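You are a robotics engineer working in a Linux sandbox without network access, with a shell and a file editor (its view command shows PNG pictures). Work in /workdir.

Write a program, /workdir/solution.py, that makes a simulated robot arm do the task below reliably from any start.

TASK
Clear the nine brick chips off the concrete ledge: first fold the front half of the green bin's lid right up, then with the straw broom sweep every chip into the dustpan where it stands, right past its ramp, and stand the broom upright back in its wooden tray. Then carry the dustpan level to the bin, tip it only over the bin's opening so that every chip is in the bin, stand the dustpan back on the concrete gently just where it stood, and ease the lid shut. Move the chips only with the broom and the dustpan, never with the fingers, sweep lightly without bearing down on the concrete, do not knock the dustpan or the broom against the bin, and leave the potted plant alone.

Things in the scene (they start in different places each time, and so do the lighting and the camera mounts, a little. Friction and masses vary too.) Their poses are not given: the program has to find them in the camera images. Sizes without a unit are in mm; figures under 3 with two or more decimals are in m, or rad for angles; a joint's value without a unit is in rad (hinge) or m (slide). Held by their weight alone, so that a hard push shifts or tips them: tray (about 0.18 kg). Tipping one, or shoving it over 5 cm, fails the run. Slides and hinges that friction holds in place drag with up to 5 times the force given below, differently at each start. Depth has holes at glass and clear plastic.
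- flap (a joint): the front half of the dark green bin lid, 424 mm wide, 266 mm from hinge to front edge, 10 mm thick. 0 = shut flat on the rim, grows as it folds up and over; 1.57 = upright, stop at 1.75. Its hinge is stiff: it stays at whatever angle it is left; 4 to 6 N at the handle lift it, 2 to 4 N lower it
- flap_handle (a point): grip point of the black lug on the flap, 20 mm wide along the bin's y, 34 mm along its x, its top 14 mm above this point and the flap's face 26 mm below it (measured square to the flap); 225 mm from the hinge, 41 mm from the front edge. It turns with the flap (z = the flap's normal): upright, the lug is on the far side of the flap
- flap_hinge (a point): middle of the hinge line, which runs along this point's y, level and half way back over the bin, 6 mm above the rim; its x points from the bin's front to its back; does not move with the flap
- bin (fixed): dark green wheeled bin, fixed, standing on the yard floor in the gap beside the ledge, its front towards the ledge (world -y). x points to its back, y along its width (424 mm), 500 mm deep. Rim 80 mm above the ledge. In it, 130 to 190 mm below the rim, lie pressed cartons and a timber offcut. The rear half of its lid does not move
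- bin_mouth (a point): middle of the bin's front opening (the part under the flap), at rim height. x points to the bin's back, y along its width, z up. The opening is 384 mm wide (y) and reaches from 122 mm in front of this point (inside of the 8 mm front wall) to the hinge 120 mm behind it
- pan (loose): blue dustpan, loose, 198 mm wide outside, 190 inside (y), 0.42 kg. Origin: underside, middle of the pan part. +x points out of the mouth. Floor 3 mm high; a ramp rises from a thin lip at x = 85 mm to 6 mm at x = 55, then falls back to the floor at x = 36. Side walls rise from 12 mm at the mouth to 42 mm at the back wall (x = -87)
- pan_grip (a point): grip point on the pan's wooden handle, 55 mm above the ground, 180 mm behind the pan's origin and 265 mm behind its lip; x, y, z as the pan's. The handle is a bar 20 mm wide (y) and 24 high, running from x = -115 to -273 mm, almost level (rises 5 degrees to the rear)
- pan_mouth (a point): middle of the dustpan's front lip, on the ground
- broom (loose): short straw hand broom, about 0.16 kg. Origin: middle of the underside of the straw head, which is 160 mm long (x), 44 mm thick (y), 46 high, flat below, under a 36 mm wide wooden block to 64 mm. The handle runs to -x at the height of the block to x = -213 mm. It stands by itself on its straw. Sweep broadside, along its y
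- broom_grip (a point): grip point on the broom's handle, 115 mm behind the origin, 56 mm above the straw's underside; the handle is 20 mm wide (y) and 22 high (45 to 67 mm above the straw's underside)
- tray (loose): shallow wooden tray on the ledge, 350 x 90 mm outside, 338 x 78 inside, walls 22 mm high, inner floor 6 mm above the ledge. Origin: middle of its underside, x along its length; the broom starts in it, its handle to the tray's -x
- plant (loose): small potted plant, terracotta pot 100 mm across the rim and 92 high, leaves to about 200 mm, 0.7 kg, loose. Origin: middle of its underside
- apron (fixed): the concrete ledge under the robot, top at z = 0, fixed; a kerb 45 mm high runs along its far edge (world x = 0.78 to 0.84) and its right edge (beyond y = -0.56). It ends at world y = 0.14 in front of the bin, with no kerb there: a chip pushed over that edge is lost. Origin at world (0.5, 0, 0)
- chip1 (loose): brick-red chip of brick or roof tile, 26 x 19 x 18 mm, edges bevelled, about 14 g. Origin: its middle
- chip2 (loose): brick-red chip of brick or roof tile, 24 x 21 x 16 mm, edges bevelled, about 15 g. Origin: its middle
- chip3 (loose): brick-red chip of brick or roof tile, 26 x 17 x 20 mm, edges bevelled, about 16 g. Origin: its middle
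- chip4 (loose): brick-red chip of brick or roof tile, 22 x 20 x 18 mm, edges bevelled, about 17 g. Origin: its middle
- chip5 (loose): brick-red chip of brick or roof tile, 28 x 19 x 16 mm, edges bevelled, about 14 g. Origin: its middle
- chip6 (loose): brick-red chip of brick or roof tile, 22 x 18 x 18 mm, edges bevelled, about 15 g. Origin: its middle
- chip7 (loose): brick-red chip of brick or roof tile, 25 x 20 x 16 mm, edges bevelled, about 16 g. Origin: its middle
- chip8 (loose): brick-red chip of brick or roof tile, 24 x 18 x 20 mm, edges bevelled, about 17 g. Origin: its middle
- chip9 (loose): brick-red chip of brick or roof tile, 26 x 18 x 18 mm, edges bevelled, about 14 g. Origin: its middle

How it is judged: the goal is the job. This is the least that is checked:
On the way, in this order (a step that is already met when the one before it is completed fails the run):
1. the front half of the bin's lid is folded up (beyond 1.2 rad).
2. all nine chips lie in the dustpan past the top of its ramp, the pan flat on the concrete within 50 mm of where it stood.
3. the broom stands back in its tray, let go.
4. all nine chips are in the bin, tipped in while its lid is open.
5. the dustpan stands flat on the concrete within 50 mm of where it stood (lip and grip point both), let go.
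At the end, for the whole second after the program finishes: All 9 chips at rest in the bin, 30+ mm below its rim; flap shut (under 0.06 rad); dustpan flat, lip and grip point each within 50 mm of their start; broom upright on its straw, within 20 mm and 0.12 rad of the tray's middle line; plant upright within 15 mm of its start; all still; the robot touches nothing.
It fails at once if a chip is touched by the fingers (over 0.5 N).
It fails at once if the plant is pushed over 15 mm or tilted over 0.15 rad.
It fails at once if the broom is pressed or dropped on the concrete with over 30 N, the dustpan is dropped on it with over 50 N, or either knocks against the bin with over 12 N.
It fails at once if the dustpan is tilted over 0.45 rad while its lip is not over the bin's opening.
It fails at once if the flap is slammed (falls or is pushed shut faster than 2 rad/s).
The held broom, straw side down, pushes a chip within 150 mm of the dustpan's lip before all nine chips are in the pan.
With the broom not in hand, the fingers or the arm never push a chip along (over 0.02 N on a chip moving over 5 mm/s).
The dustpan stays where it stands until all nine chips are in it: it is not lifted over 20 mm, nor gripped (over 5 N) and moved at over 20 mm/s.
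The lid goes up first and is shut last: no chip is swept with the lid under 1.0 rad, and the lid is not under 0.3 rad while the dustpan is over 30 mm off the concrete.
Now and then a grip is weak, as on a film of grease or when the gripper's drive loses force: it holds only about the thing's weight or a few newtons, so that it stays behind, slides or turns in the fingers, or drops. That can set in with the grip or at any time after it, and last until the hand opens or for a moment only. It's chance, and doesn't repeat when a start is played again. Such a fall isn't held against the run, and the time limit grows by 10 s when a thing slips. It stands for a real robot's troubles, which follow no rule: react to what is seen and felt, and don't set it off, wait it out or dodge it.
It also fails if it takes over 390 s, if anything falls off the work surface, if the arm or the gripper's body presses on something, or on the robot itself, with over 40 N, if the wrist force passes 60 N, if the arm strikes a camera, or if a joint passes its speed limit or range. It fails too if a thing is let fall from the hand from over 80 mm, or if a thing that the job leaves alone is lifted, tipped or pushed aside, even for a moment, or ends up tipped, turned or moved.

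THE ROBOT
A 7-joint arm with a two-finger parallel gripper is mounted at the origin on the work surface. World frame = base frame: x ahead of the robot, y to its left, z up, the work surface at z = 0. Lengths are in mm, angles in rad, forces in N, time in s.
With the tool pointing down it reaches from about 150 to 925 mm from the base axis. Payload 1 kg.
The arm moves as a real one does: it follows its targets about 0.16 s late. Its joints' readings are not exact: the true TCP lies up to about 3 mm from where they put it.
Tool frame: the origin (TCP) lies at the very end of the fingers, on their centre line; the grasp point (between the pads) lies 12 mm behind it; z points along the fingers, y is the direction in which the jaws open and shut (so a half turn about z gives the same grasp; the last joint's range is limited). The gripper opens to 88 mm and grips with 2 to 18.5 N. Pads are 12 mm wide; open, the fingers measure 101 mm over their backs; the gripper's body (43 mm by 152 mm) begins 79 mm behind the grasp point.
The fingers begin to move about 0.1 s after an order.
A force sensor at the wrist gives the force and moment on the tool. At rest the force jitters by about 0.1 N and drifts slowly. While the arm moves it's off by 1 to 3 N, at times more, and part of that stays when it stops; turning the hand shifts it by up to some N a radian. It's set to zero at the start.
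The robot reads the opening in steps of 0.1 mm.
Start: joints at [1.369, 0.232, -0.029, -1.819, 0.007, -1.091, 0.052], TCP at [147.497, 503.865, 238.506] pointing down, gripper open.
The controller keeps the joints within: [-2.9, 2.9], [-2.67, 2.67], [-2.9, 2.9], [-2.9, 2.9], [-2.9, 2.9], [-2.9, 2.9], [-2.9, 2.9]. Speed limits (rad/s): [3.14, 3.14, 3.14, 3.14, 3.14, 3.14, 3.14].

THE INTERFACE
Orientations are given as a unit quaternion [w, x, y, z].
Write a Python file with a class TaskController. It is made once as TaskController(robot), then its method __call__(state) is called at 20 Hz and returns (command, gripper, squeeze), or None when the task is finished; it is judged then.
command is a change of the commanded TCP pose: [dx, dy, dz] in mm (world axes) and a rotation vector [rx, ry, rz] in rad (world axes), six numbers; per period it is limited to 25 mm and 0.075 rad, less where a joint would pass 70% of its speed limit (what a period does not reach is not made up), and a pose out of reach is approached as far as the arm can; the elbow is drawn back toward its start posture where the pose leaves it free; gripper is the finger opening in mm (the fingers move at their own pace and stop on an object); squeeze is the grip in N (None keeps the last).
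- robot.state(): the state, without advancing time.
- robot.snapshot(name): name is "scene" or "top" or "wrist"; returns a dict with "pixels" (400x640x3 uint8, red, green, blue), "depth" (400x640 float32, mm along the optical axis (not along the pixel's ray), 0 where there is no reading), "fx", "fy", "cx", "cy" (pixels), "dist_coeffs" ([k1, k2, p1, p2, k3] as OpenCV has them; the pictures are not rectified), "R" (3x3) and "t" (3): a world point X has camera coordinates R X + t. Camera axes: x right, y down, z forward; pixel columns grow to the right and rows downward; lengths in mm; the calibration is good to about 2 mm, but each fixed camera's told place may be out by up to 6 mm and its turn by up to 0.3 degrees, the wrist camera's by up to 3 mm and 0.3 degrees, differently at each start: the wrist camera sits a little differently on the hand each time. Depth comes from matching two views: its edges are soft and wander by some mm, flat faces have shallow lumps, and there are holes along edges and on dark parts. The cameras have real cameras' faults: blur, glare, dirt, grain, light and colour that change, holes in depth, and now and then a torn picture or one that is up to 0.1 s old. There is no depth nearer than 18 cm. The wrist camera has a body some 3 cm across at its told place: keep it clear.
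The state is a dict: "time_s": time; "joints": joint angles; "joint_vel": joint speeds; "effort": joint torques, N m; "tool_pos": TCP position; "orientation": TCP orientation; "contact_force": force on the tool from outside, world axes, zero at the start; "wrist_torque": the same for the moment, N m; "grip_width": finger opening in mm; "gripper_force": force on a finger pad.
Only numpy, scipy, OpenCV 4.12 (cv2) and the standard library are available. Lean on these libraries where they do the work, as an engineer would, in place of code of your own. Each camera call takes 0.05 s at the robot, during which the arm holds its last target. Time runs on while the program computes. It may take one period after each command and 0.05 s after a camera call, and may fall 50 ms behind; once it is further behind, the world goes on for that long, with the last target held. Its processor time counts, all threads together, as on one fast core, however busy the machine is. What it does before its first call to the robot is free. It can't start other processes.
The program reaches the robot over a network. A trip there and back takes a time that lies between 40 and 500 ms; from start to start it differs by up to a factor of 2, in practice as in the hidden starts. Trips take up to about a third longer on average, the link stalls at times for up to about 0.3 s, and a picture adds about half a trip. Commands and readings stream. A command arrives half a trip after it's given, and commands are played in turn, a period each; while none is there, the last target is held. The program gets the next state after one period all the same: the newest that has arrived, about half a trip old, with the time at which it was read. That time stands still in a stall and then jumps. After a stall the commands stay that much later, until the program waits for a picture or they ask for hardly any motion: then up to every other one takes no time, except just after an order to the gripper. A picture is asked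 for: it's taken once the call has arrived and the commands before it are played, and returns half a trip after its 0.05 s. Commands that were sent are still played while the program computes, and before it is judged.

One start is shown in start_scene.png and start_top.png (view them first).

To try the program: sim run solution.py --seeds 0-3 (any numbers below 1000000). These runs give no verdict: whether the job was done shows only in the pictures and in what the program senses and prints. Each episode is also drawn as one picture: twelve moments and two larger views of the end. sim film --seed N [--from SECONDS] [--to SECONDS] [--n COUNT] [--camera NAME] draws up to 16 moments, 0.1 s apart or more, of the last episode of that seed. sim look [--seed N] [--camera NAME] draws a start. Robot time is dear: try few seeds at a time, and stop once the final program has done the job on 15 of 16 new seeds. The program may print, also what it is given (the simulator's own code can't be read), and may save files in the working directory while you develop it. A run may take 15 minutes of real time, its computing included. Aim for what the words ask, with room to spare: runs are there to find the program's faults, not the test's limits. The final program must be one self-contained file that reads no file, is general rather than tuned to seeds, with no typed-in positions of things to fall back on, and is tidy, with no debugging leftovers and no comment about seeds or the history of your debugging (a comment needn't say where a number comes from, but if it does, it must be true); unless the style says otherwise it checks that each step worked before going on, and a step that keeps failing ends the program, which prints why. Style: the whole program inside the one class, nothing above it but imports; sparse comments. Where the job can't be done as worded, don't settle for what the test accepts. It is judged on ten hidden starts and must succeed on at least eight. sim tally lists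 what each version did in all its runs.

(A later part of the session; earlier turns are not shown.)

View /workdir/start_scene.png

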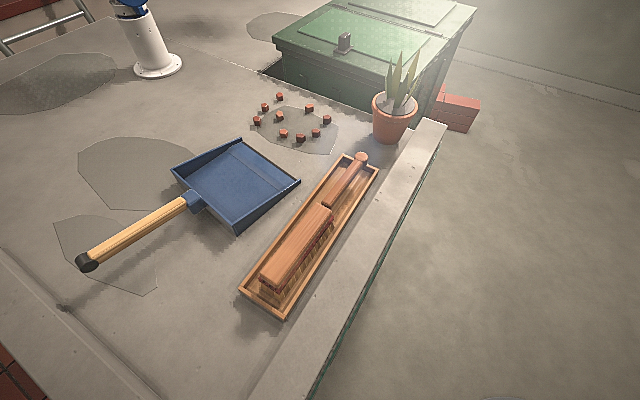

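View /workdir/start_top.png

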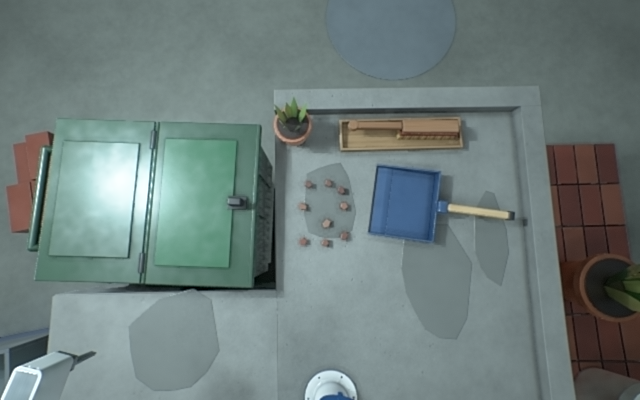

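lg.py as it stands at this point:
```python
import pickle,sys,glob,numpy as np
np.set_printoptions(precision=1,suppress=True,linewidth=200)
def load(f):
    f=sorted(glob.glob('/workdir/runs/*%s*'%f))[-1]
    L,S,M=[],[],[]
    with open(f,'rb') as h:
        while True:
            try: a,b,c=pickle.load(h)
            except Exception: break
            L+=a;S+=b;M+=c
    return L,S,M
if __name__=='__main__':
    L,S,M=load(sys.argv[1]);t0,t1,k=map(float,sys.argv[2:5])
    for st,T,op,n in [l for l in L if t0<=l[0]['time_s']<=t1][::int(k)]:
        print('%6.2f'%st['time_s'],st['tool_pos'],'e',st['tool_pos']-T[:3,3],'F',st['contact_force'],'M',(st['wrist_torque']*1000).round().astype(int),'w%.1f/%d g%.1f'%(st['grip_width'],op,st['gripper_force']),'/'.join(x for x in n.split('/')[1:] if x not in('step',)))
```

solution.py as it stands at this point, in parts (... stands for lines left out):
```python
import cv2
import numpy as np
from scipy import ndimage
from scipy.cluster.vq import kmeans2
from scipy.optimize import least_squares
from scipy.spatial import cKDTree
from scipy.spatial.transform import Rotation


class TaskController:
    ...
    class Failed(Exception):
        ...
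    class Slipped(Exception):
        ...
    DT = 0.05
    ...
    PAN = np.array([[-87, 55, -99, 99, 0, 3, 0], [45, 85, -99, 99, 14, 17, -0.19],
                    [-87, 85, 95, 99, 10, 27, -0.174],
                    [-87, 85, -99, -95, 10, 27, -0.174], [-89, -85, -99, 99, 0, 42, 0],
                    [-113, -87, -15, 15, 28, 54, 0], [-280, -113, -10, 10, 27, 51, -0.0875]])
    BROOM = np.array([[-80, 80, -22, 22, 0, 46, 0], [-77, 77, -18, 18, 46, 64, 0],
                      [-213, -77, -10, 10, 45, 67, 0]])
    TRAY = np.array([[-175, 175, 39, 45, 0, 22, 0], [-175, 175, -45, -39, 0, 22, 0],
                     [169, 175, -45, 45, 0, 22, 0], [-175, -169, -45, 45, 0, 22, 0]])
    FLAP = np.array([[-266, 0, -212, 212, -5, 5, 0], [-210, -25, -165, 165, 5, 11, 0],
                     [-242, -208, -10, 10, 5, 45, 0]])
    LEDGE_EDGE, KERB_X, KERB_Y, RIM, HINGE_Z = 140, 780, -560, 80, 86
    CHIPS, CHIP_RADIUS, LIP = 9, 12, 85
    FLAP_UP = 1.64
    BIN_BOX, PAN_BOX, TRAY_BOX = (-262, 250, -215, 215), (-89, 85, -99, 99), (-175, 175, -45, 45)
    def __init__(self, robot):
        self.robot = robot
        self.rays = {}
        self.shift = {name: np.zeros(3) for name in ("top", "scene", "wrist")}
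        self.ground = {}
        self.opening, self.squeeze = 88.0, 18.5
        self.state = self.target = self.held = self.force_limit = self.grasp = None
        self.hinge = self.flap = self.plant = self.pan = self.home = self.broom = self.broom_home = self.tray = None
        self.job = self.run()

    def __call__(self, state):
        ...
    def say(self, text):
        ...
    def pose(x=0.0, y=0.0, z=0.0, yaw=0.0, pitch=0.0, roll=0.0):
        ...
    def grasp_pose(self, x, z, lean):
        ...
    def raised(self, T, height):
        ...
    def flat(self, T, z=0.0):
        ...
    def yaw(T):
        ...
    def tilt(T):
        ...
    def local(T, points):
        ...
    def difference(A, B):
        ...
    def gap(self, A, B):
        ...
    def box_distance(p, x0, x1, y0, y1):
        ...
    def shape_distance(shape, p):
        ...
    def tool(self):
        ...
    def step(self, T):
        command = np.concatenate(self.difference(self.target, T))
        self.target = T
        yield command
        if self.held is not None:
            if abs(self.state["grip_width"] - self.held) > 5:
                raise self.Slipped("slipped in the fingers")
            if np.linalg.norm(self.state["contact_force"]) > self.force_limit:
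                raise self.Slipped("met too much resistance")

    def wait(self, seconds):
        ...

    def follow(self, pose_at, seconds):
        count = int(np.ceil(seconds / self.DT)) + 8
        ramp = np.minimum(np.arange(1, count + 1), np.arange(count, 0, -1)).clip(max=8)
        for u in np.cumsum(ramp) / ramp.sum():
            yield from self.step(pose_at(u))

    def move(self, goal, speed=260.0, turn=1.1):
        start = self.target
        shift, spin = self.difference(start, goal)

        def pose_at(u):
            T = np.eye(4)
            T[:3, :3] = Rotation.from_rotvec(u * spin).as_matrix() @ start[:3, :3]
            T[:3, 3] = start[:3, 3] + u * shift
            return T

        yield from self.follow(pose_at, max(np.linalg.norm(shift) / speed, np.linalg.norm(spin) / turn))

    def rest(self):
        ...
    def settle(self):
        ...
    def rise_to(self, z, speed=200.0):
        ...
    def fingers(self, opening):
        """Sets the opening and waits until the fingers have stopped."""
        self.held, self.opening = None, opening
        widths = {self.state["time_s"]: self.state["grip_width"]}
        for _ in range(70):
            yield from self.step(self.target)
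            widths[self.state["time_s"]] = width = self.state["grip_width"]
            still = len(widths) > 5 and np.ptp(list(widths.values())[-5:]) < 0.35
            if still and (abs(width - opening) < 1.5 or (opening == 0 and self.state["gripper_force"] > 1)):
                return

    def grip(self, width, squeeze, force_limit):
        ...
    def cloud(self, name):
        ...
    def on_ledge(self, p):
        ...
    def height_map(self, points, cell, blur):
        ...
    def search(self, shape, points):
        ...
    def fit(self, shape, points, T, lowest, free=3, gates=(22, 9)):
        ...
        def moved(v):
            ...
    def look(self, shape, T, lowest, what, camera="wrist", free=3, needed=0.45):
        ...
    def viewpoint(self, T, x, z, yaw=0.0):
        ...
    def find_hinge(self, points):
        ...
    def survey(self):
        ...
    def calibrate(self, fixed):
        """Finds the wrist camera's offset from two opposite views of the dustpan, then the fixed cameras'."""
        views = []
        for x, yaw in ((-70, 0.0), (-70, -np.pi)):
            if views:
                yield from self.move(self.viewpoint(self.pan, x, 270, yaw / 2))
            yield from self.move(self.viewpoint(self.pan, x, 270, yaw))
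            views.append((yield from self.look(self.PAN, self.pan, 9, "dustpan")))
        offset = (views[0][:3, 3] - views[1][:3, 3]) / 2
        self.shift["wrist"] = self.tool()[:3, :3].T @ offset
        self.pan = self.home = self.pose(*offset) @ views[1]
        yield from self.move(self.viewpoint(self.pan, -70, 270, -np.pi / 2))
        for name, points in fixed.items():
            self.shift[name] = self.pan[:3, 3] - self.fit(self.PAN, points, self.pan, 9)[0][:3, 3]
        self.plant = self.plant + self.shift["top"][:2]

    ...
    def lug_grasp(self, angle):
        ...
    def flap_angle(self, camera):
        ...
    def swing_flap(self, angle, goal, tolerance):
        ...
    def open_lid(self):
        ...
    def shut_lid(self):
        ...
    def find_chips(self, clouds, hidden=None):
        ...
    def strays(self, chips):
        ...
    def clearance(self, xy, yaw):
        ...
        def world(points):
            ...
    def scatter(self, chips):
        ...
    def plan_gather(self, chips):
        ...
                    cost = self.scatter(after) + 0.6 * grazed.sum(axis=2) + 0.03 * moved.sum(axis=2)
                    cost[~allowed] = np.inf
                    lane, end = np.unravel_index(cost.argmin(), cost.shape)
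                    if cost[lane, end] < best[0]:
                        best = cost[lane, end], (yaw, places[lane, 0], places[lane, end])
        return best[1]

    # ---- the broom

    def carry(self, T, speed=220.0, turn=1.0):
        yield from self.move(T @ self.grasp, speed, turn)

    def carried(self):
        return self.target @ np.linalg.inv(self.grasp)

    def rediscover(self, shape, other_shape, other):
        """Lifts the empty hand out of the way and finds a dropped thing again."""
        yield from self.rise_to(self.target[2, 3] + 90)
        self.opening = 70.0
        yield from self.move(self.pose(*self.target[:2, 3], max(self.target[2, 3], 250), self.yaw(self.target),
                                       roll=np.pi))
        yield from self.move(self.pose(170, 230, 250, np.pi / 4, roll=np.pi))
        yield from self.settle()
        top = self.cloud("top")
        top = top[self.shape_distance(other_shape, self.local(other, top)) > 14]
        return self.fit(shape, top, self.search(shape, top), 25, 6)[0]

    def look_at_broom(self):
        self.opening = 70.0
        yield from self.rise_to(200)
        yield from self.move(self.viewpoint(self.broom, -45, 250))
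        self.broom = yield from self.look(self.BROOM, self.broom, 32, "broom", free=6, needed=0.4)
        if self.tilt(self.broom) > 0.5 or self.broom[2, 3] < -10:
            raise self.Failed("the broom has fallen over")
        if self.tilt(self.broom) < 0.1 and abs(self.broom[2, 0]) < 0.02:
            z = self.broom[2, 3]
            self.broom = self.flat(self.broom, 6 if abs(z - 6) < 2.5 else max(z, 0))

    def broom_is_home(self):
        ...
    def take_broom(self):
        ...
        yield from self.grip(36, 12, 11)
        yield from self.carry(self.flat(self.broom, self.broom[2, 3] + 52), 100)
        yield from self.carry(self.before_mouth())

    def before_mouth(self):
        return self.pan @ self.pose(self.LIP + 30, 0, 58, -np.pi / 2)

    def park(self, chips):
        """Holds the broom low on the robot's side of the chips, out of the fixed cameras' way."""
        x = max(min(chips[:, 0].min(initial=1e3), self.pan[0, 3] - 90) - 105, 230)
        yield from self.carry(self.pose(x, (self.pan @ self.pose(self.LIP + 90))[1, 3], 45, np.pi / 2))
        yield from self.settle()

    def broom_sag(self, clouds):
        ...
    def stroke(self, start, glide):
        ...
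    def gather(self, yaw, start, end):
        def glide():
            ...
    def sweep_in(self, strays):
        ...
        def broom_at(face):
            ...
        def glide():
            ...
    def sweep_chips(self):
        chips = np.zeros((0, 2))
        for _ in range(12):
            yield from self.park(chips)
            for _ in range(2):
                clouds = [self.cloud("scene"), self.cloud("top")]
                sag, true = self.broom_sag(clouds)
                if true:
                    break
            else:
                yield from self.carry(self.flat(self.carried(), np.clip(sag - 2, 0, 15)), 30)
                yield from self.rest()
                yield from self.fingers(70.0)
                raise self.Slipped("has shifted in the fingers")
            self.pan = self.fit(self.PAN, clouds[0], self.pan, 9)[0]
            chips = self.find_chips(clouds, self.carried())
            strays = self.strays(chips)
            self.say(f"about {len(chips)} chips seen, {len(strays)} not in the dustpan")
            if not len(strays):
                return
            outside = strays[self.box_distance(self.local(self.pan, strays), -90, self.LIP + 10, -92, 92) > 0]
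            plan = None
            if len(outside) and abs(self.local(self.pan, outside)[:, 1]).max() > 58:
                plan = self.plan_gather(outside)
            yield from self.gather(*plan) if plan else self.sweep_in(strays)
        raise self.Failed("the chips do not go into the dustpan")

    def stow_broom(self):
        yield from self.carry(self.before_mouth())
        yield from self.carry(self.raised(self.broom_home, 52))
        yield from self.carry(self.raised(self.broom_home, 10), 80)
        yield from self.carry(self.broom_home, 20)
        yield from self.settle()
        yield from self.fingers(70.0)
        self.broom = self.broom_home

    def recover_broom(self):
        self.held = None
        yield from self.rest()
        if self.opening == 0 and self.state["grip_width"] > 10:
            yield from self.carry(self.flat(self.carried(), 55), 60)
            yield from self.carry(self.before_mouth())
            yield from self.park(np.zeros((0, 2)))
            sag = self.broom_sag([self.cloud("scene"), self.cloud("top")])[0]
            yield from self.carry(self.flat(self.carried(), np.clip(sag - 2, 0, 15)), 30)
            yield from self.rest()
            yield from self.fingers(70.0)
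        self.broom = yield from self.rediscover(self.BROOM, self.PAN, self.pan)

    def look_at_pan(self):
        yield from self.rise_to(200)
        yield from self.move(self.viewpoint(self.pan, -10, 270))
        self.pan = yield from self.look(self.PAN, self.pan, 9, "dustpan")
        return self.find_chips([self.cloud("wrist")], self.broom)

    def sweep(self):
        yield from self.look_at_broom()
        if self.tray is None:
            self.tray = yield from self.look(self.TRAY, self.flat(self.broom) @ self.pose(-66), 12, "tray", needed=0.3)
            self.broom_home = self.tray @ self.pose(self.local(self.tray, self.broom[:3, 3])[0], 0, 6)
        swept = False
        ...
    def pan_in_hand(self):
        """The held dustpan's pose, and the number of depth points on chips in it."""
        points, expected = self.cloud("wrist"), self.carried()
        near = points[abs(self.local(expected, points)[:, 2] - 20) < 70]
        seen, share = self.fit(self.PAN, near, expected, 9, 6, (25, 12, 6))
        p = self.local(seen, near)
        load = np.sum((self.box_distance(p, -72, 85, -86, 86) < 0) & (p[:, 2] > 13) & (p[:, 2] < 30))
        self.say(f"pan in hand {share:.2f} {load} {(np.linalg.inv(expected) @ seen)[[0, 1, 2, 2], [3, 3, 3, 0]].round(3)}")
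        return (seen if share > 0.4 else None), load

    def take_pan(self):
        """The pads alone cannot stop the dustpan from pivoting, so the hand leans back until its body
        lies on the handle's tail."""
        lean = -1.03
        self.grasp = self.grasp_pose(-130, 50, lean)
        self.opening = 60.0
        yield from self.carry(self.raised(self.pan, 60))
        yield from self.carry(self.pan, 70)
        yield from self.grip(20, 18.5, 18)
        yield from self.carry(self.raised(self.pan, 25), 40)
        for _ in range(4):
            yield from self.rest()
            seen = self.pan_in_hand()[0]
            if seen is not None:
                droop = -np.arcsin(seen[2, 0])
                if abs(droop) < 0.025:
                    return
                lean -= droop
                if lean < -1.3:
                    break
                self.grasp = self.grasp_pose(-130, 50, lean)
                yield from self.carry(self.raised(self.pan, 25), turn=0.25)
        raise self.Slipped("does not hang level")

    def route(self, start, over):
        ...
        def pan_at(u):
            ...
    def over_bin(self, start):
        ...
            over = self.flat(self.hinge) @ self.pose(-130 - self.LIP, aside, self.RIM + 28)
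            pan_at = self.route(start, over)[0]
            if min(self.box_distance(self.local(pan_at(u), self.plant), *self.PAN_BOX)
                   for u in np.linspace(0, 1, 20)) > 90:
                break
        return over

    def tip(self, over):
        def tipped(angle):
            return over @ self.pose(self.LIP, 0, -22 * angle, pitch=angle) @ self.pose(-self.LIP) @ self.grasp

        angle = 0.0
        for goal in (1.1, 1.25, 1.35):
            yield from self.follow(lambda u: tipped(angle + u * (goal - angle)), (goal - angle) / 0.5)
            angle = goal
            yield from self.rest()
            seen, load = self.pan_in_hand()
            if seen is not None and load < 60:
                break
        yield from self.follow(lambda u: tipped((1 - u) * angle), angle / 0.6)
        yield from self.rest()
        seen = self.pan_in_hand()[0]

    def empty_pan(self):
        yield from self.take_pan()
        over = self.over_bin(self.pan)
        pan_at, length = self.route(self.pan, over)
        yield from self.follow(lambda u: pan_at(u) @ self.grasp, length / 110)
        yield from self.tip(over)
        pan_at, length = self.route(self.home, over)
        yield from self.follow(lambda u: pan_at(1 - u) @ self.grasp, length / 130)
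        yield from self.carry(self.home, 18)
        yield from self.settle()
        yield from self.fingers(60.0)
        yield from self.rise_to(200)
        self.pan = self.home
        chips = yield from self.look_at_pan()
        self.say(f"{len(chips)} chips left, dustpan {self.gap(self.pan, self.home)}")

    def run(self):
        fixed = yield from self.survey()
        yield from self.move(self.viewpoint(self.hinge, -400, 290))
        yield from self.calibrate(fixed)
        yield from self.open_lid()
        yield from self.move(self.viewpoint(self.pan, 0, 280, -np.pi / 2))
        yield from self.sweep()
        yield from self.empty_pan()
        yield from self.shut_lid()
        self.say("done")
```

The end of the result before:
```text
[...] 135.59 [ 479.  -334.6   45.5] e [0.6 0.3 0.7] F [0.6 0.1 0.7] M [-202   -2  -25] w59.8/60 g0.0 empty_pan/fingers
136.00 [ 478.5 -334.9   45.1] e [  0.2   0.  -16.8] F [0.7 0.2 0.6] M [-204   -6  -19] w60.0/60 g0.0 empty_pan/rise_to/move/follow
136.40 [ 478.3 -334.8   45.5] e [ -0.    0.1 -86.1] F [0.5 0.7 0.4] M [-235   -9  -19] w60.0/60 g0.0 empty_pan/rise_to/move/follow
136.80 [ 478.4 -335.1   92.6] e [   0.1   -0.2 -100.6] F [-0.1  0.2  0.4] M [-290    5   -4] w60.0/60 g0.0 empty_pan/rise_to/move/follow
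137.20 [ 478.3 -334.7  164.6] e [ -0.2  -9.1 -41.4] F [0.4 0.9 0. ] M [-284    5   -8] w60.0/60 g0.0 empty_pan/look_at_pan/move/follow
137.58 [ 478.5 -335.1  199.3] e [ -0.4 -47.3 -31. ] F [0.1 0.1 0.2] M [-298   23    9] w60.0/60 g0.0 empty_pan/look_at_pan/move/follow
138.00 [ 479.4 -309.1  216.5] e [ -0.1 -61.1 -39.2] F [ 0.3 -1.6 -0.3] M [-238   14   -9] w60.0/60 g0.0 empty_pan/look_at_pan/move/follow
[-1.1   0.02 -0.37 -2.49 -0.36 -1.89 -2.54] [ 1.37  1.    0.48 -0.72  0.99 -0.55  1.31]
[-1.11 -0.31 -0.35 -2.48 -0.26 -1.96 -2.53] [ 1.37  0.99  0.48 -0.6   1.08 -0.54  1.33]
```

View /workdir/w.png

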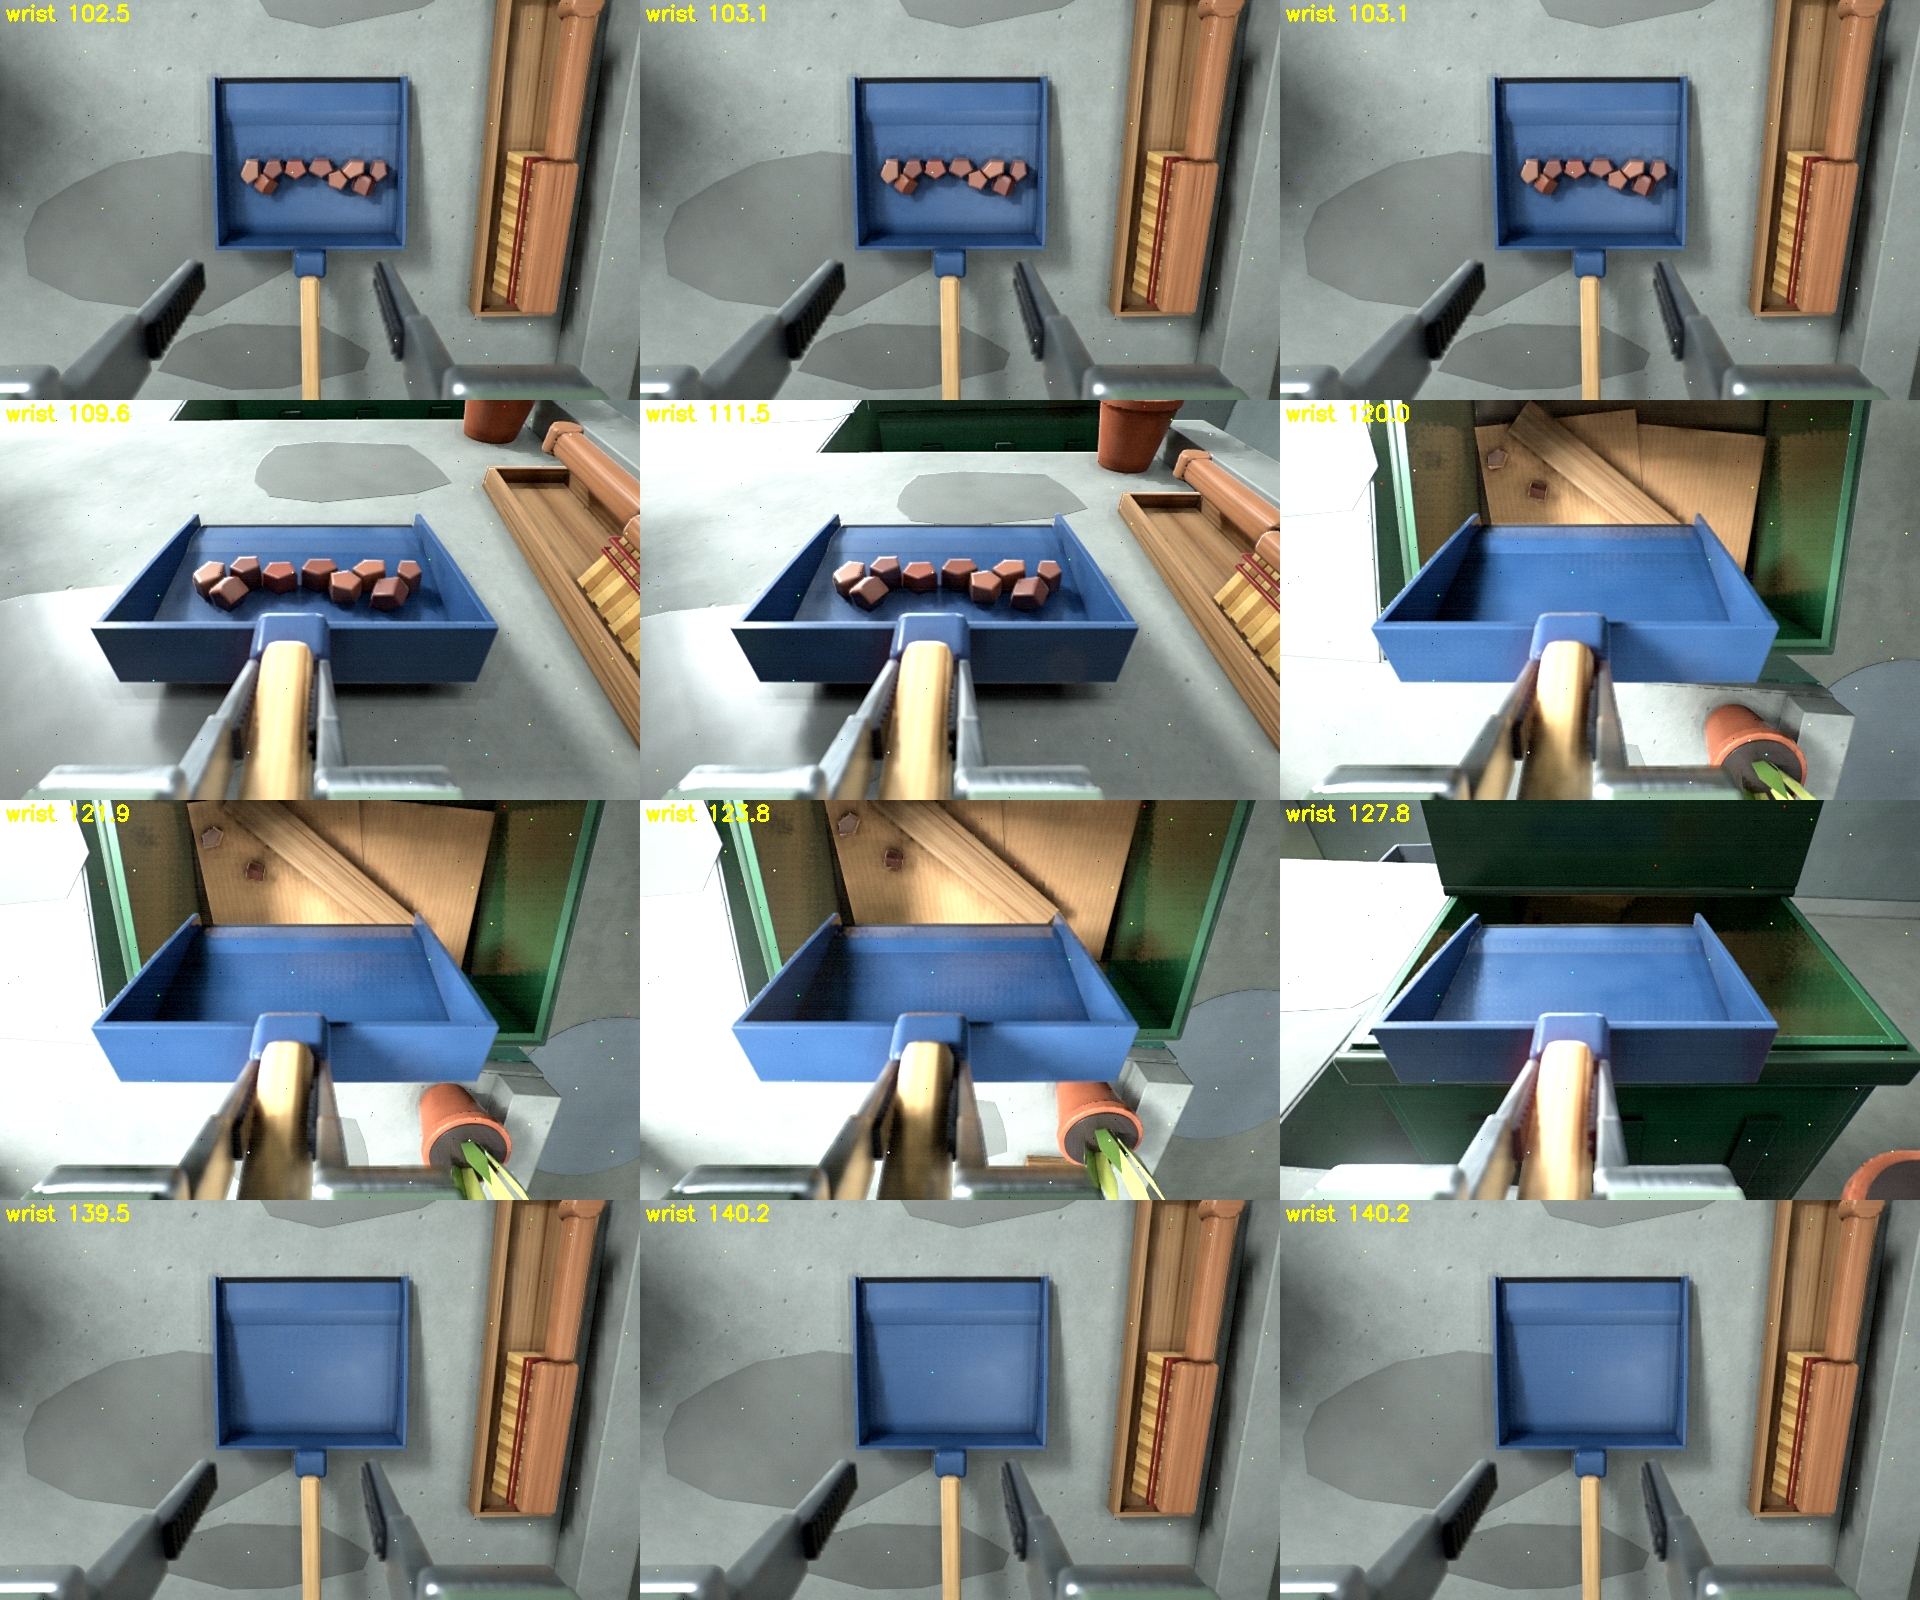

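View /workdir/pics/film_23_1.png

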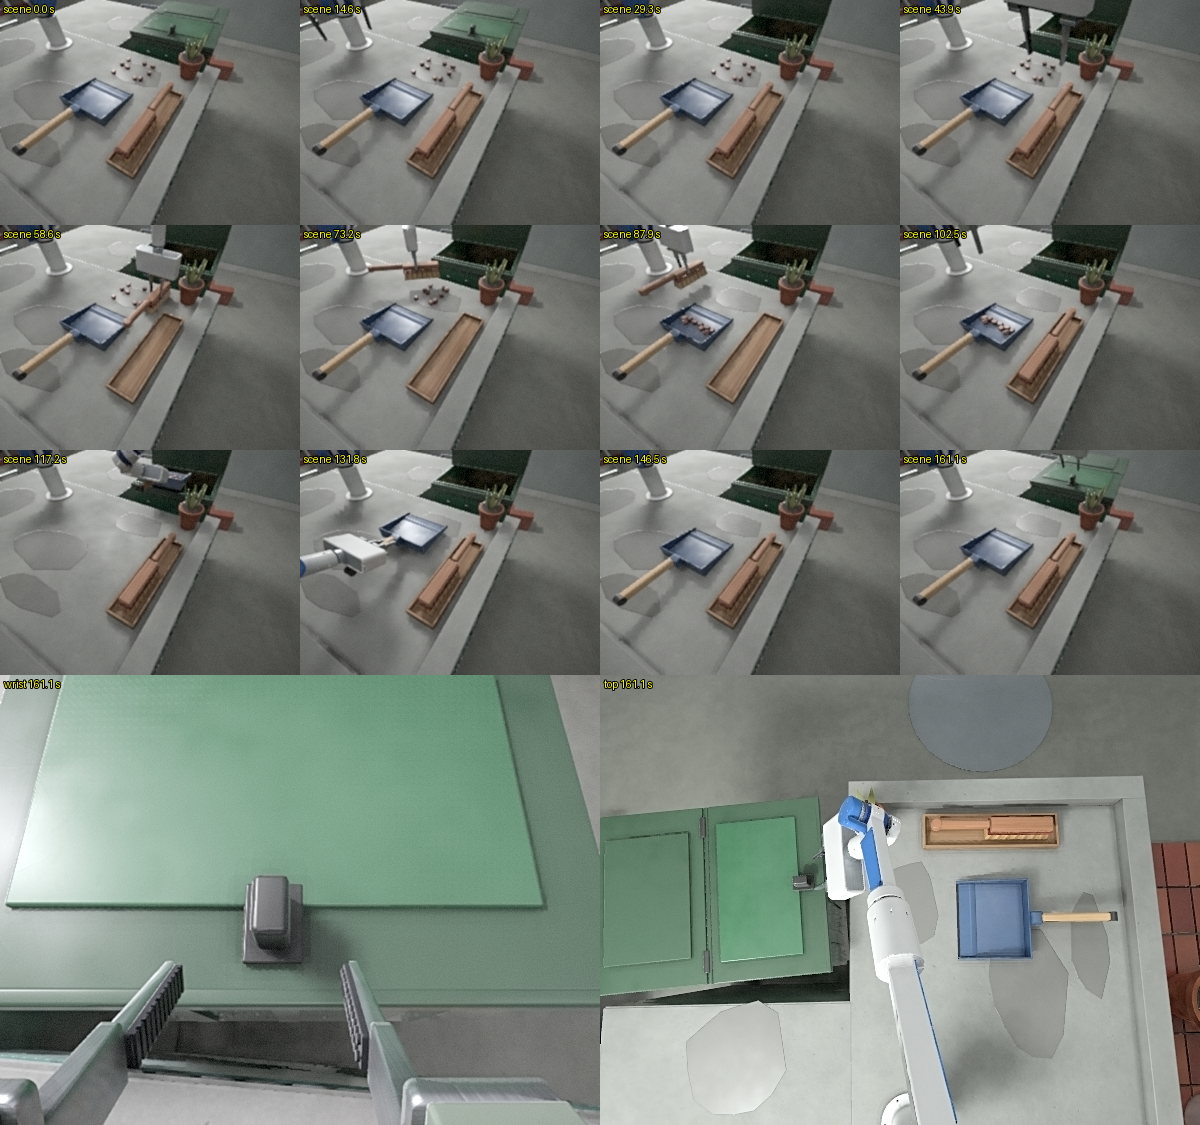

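```bash
cd /workdir; rm runs/*; python3 - <<'E'
s=open('solution.py').read()
def rep(a,b):
    global s
    assert a in s,a
    s=s.replace(a,b)
def between(a,b,new):
    global s
    i=s.index(a);j=s.index(b,i) if b else len(s);s=s[:i]+new+s[j:]
between("    def move(self","    def rest(",'''    def coordinates(self, T):
        """Position, yaw, pitch and roll of the hand, the yaw counted so that the wrist never winds up."""
        yaw, pitch, roll = Rotation.from_matrix(T[:3, :3] * [1, -1, -1]).as_euler("ZYX")
        bearing = np.arctan2(T[1, 3], T[0, 3])
        return np.r_[T[:3, 3], bearing + (yaw - bearing + np.pi) % (2 * np.pi) - np.pi, pitch, roll + np.pi]

    def move(self, goal, speed=260.0, turn=1.1):
        start = self.coordinates(self.target)
        change = self.coordinates(goal) - start
        seconds = max(np.linalg.norm(change[:3]) / speed, np.linalg.norm(change[3:]) / turn)
        yield from self.follow(lambda u: self.pose(*(start + u * change)), seconds)

''')
rep('''            if np.linalg.norm(self.state["contact_force"]) > self.force_limit:
                raise self.Slipped("met too much resistance")
''','''            if self.state["gripper_force"] < 0.4 * self.squeeze:
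                raise self.Slipped("is held too weakly")
            if np.linalg.norm(self.state["contact_force"]) > self.force_limit:
                raise self.Slipped("met too much resistance")
            if self.moment is not None and abs(np.linalg.norm(self.state["wrist_torque"]) - self.moment) > 0.35:
                raise self.Slipped("no longer hangs freely")
''')
rep("self.force_limit = self.grasp = None","self.force_limit = self.moment = self.grasp = None")
rep("self.held, self.opening = None, opening","self.held, self.moment, self.opening = None, None, opening")
rep('''        for x, yaw in ((-70, 0.0), (-70, -np.pi)):
            if views:
                yield from self.move(self.viewpoint(self.pan, x, 270, yaw / 2))
            yield from self.move(self.viewpoint(self.pan, x, 270, yaw))
''','''        for yaw in (0.0, -np.pi):
            yield from self.move(self.viewpoint(self.pan, -70, 270, yaw))
''')
rep('''        yield from self.move(self.viewpoint(self.pan, -70, 270, -np.pi / 2))
''','')
rep('''    # ---- the broom

''','''    # ---- the broom

''')
rep('''    def rediscover(''','''    def set_down(self, T, support):
        """Lowers the held thing until the ground takes some of its weight, and lets go."""
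        self.moment = None
        yield from self.carry(self.raised(T, 4), 30)
        yield from self.rest()
        hanging = self.state["contact_force"][2]
        for height in np.arange(1, -7, -1.5):
            yield from self.carry(self.raised(T, height), 15)
            yield from self.wait(0.5)
            yield from self.rest()
            if self.state["contact_force"][2] - hanging > support:
                break
        yield from self.fingers(65.0)

    def in_hand(self):
        return self.opening == 0 and self.state["grip_width"] > 12

    def stand_clear(self):
        """Lifts the empty hand out of the top camera's way."""
        yield from self.rise_to(self.target[2, 3] + 70)
        self.opening = 70.0
        height = max(self.target[2, 3], 280)
        yield from self.rise_to(height)
        yield from self.move(self.pose(*np.minimum(self.target[:2, 3], [600, 100]), height, np.pi / 4, roll=np.pi))
        yield from self.move(self.pose(150, 250, 280, np.pi / 4, roll=np.pi))
        yield from self.settle()

    def rediscover(''')
between("    def rediscover(","    def look_at_broom","")
rep('''                yield from self.carry(self.flat(self.carried(), np.clip(sag - 2, 0, 15)), 30)
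                yield from self.rest()
                yield from self.fingers(70.0)
                raise''','''                yield from self.set_down(self.flat(self.carried(), np.clip(sag - 1, 0, 15)), 1.0)
                raise''')
rep('''        yield from self.carry(self.raised(self.broom_home, 10), 80)
        yield from self.carry(self.broom_home, 20)
        yield from self.settle()
        yield from self.fingers(70.0)
''','''        yield from self.carry(self.raised(self.broom_home, 18), 80)
        yield from self.set_down(self.broom_home, 1.0)
''')
between("    def recover_broom","    def look_at_pan",'''    def recover_broom(self):
        self.held = None
        yield from self.rest()
        if self.in_hand():
            here = self.carried()
            if self.box_distance(self.local(self.tray, here[:2, 3]), *self.TRAY_BOX) < 0 and here[2, 3] < 40:
                yield from self.set_down(self.flat(here, 7), 1.0)
            else:
                yield from self.carry(self.flat(here, 58), 60)
                yield from self.carry(self.before_mouth())
                yield from self.park(self.chips)
                sag = self.broom_sag([self.cloud("scene"), self.cloud("top")])[0]
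                yield from self.set_down(self.flat(self.carried(), np.clip(sag - 1, 0, 15)), 1.0)
        yield from self.stand_clear()
        top = self.cloud("top")
        self.pan = self.fit(self.PAN, top, self.pan, 9)[0]
        top = top[self.shape_distance(self.PAN[2:], self.local(self.pan, top)) > 14]
        self.broom = self.fit(self.BROOM, top, self.search(self.BROOM, top), 30, 4)[0]

''')
rep("    def park(self, chips):","    def park(self):");rep("min(chips[:, 0].min(initial=1e3)","min(self.chips[:, 0].min(initial=1e3)")
rep("self.park(self.chips)","self.park()");rep("self.park(chips)","self.park()")
rep("        chips = np.zeros((0, 2))\n        for _ in range(12)","        for _ in range(12)")
rep("            chips = self.find_chips(clouds, self.carried())\n            strays = self.strays(chips)\n            self.say(f\"about {len(chips)}","            self.chips = self.find_chips(clouds, self.carried())\n            strays = self.strays(self.chips)\n            self.say(f\"about {len(self.chips)}")
rep("        self.job = self.run()","        self.chips = np.zeros((0, 2))\n        self.job = self.run()")
rep("self.box_distance(p, -72, 85, -86, 86)","self.box_distance(p, -50, 85, -85, 85)")
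rep("lean = -1.03","lean = -1.07")
between("    def tip(self","    def run(",'''    def tip(self, over):
        def tipped(angle):
            return over @ self.pose(self.LIP, 0, -22 * angle, pitch=angle) @ self.pose(-self.LIP) @ self.grasp

        angle, self.moment = 0.0, None
        for goal in (1.1, 1.3):
            yield from self.follow(lambda u: tipped(angle + u * (goal - angle)), (goal - angle) / 0.5)
            angle = goal
            yield from self.rest()
            seen, load = self.pan_in_hand()
            if seen is None or self.gap(seen, self.carried())[0] > 15:
                raise self.Slipped("has shifted in the fingers")
            if load < 200:
                break
        yield from self.follow(lambda u: tipped((1 - u) * angle), angle / 0.6)

    def empty_pan(self):
        try:
            yield from self.take_pan()
            over = self.over_bin(self.pan)
            pan_at, length = self.route(self.pan, over)
            self.moment = np.linalg.norm(self.state["wrist_torque"])
            yield from self.follow(lambda u: pan_at(u) @ self.grasp, length / 110)
            yield from self.tip(over)
            pan_at, length = self.route(self.home, over)
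            yield from self.follow(lambda u: pan_at(1 - u) @ self.grasp, length / 130)
            yield from self.set_down(self.home, 2.5)
        except self.Slipped as why:
            self.say(f"the dustpan {why}")
            self.held = self.moment = None
            yield from self.wait(1)
            self.cloud("wrist")
            self.say(f"in hand {self.in_hand()}")
            yield from self.stand_clear()
            self.cloud("top"), self.cloud("scene")
            raise self.Failed("test")
        self.pan = self.home
        chips = yield from self.look_at_pan()
        self.say(f"{len(chips)} chips left, dustpan {self.gap(self.pan, self.home)}")

''')
open('solution.py','w').write(s)
w=open('wrap.txt').read()
w=w.replace("depth=d['depth'].astype(np.float32), pixels=cv2.imencode('.jpg', d['pixels'])[1] if False else d['pixels']","depth=cv2.imencode('.png',(d['depth']*10).clip(0,65000).astype(np.uint16))[1], pixels=cv2.imencode('.jpg', d['pixels'])[1]").replace("'grasp','home')","'grasp','home','flap','held','ground','broom_home')")
w=w.replace("        s._log.append(","        out = s._inject(out, '/'.join(names))\n        s._log.append(")
w+='''    def _inject(s, out, where): return out
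'''
open('wrap.txt','w').write(w)
l=open('lg.py').read()
l=l.replace("    return L,S,M","    import cv2\n    for d in S: d['depth']=cv2.imdecode(d['depth'],-1).astype(np.float32)/10;d['pixels']=cv2.imdecode(d['pixels'],1)\n    return L,S,M")
open('lg.py','w').write(l)
E
cat > inj.txt <<'E'

_W = TaskController
class TaskController(_W):
    def _inject(s, out, where):
        if not hasattr(s, '_mode'):
            k = len(os.listdir('/workdir/claim'))
            while True:
                try: os.close(os.open('/workdir/claim/%d' % k, os.O_CREAT | os.O_EXCL)); break
                except OSError: k += 1
            s._mode = MODES[k % len(MODES)]; s._on = s._done = False; print('MODE', s._mode)
        if out is None: return out
        if not s._done and s.held is not None:
            C = s.carried() if s.grasp is not None else np.eye(4)
            lip = s.local(s.hinge, (C @ s.pose(85))[:3, 3])[0]; tilt = s.tilt(C); w = where
            if eval(s._mode): s._on = s._done = True; print('inject at', s.state['time_s'])
        if s._on and out[1] > 0: s._on = False
        return (out[0], out[1], 2.0) if s._on else out
E
cat > gi.sh <<'E'
#!/bin/bash
cd /workdir; rm -rf claim; mkdir claim; cat solution.py wrap.txt inj.txt > dev.py; echo "MODES=$2" >> dev.py; sim run dev.py --seeds $1
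E
chmod +x gi.sh; ./gi.sh 5-8 "[\"'empty_pan' in w and lip>-350\",\"'empty_pan' in w and lip>-230\",\"'tip' in w and tilt>0.2\",\"'tip' in w and tilt>1.0\"]"
```

```text
seed 5: ran (283.72 s, 1.43 s of it while the program computed)
  peaks (forces smoothed over 0.04 s; joint_speed as a share of its limit): {'wrist_N': 11.95, 'joint_speed': 0.39}
  printed:
    MODE 'empty_pan' in w and lip>-230
    /workdir/runs/r1799222281_19357.pkl
    [ 34.8 s] flap at 1.63 rad
    [ 55.1 s] about 9 chips seen, 9 not in the dustpan
    [ 65.3 s] about 8 chips seen, 8 not in the dustpan
    [ 80.6 s] about 8 chips seen, 0 not in the dustpan
    [100.6 s] about 12 chips seen close up, 2 not in the dustpan
    [116.7 s] about 8 chips seen, 0 not in the dustpan
    [138.9 s] about 12 chips seen close up, 2 not in the dustpan
    [155.1 s] about 8 chips seen, 0 not in the dustpan
    [178.0 s] about 11 chips seen close up, 2 not in the dustpan
    [194.6 s] about 8 chips seen, 0 not in the dustpan
    [216.8 s] about 12 chips seen close up, 2 not in the dustpan
    [228.2 s] the broom slipped in the fingers
    [253.5 s] about 8 chips seen, 0 not in the dustpan
    [275.5 s] about 11 chips seen close up, 2 not in the dustpan
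    [281.8 s] giving up: the sweeping does not get done
seed 6: ran (124.01 s, 0.97 s of it while the program computed)
  peaks (forces smoothed over 0.04 s; joint_speed as a share of its limit): {'wrist_N': 11.87, 'joint_speed': 0.48}
  printed:
    MODE 'empty_pan' in w and lip>-350
    /workdir/runs/r1799222281_19359.pkl
    [ 34.8 s] flap at 1.64 rad
    [ 54.5 s] about 9 chips seen, 9 not in the dustpan
    [ 64.7 s] about 9 chips seen, 9 not in the dustpan
    [ 80.2 s] about 9 chips seen, 0 not in the dustpan
    [101.9 s] about 9 chips seen close up, 0 not in the dustpan
    [109.0 s] pan in hand 0.69 4125 [-2.816  0.17  -3.054 -0.05 ]
    [110.7 s] pan in hand 0.68 4091 [-3.500e-01  6.800e-02  3.594e+00 -1.000e-03]
    inject at 113.3917
    [113.7 s] the dustpan is held too weakly
    [114.8 s] in hand False
    [121.6 s] giving up: test
seed 7: ran (129.24 s, 1.34 s of it while the program computed)
  peaks (forces smoothed over 0.04 s; joint_speed as a share of its limit): {'wrist_N': 13.4, 'joint_speed': 0.49}
  printed:
    MODE 'tip' in w and tilt>0.2
    /workdir/runs/r1799222281_19360.pkl
    [ 34.2 s] flap at 1.63 rad
    [ 53.2 s] about 9 chips seen, 9 not in the dustpan
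    [ 62.8 s] about 9 chips seen, 9 not in the dustpan
    [ 70.0 s] about 8 chips seen, 8 not in the dustpan
    [ 86.0 s] about 8 chips seen, 0 not in the dustpan
    [105.6 s] about 9 chips seen close up, 0 not in the dustpan
    [112.2 s] pan in hand 0.69 3946 [-1.163  0.664 -3.146 -0.049]
    [113.9 s] pan in hand 0.68 3896 [ 1.193e+00  7.500e-01  3.364e+00 -1.000e-03]
    inject at 119.7417
    [120.1 s] the dustpan is held too weakly
    [121.0 s] in hand False
    [126.9 s] giving up: test
seed 8: ran (139.75 s, 1.38 s of it while the program computed)
  peaks (forces smoothed over 0.04 s; joint_speed as a share of its limit): {'wrist_N': 12.63, 'joint_speed': 0.42}
  printed:
    MODE 'tip' in w and tilt>1.0
    /workdir/runs/r1799222281_19358.pkl
    [ 36.0 s] flap at 1.64 rad
    [ 56.1 s] about 9 chips seen, 9 not in the dustpan
    [ 66.2 s] about 8 chips seen, 8 not in the dustpan
    [ 74.0 s] about 8 chips seen, 8 not in the dustpan
    [ 90.6 s] about 8 chips seen, 0 not in the dustpan
    [113.5 s] about 10 chips seen close up, 0 not in the dustpan
    [121.1 s] pan in hand 0.71 4452 [-2.212  0.392 -2.441 -0.047]
    [122.8 s] pan in hand 0.70 4424 [ 0.026  0.377  3.85  -0.004]
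    inject at 130.5833
    [130.9 s] the dustpan is held too weakly
    [131.9 s] in hand True
    [137.3 s] giving up: test
seed 5 drawn, picture: /workdir/pics/film_27_5.png
seed 6 drawn, picture: /workdir/pics/film_27_6.png
seed 7 drawn, picture: /workdir/pics/film_27_7.png
seed 8 drawn, picture: /workdir/pics/film_27_8.png
4 run
```

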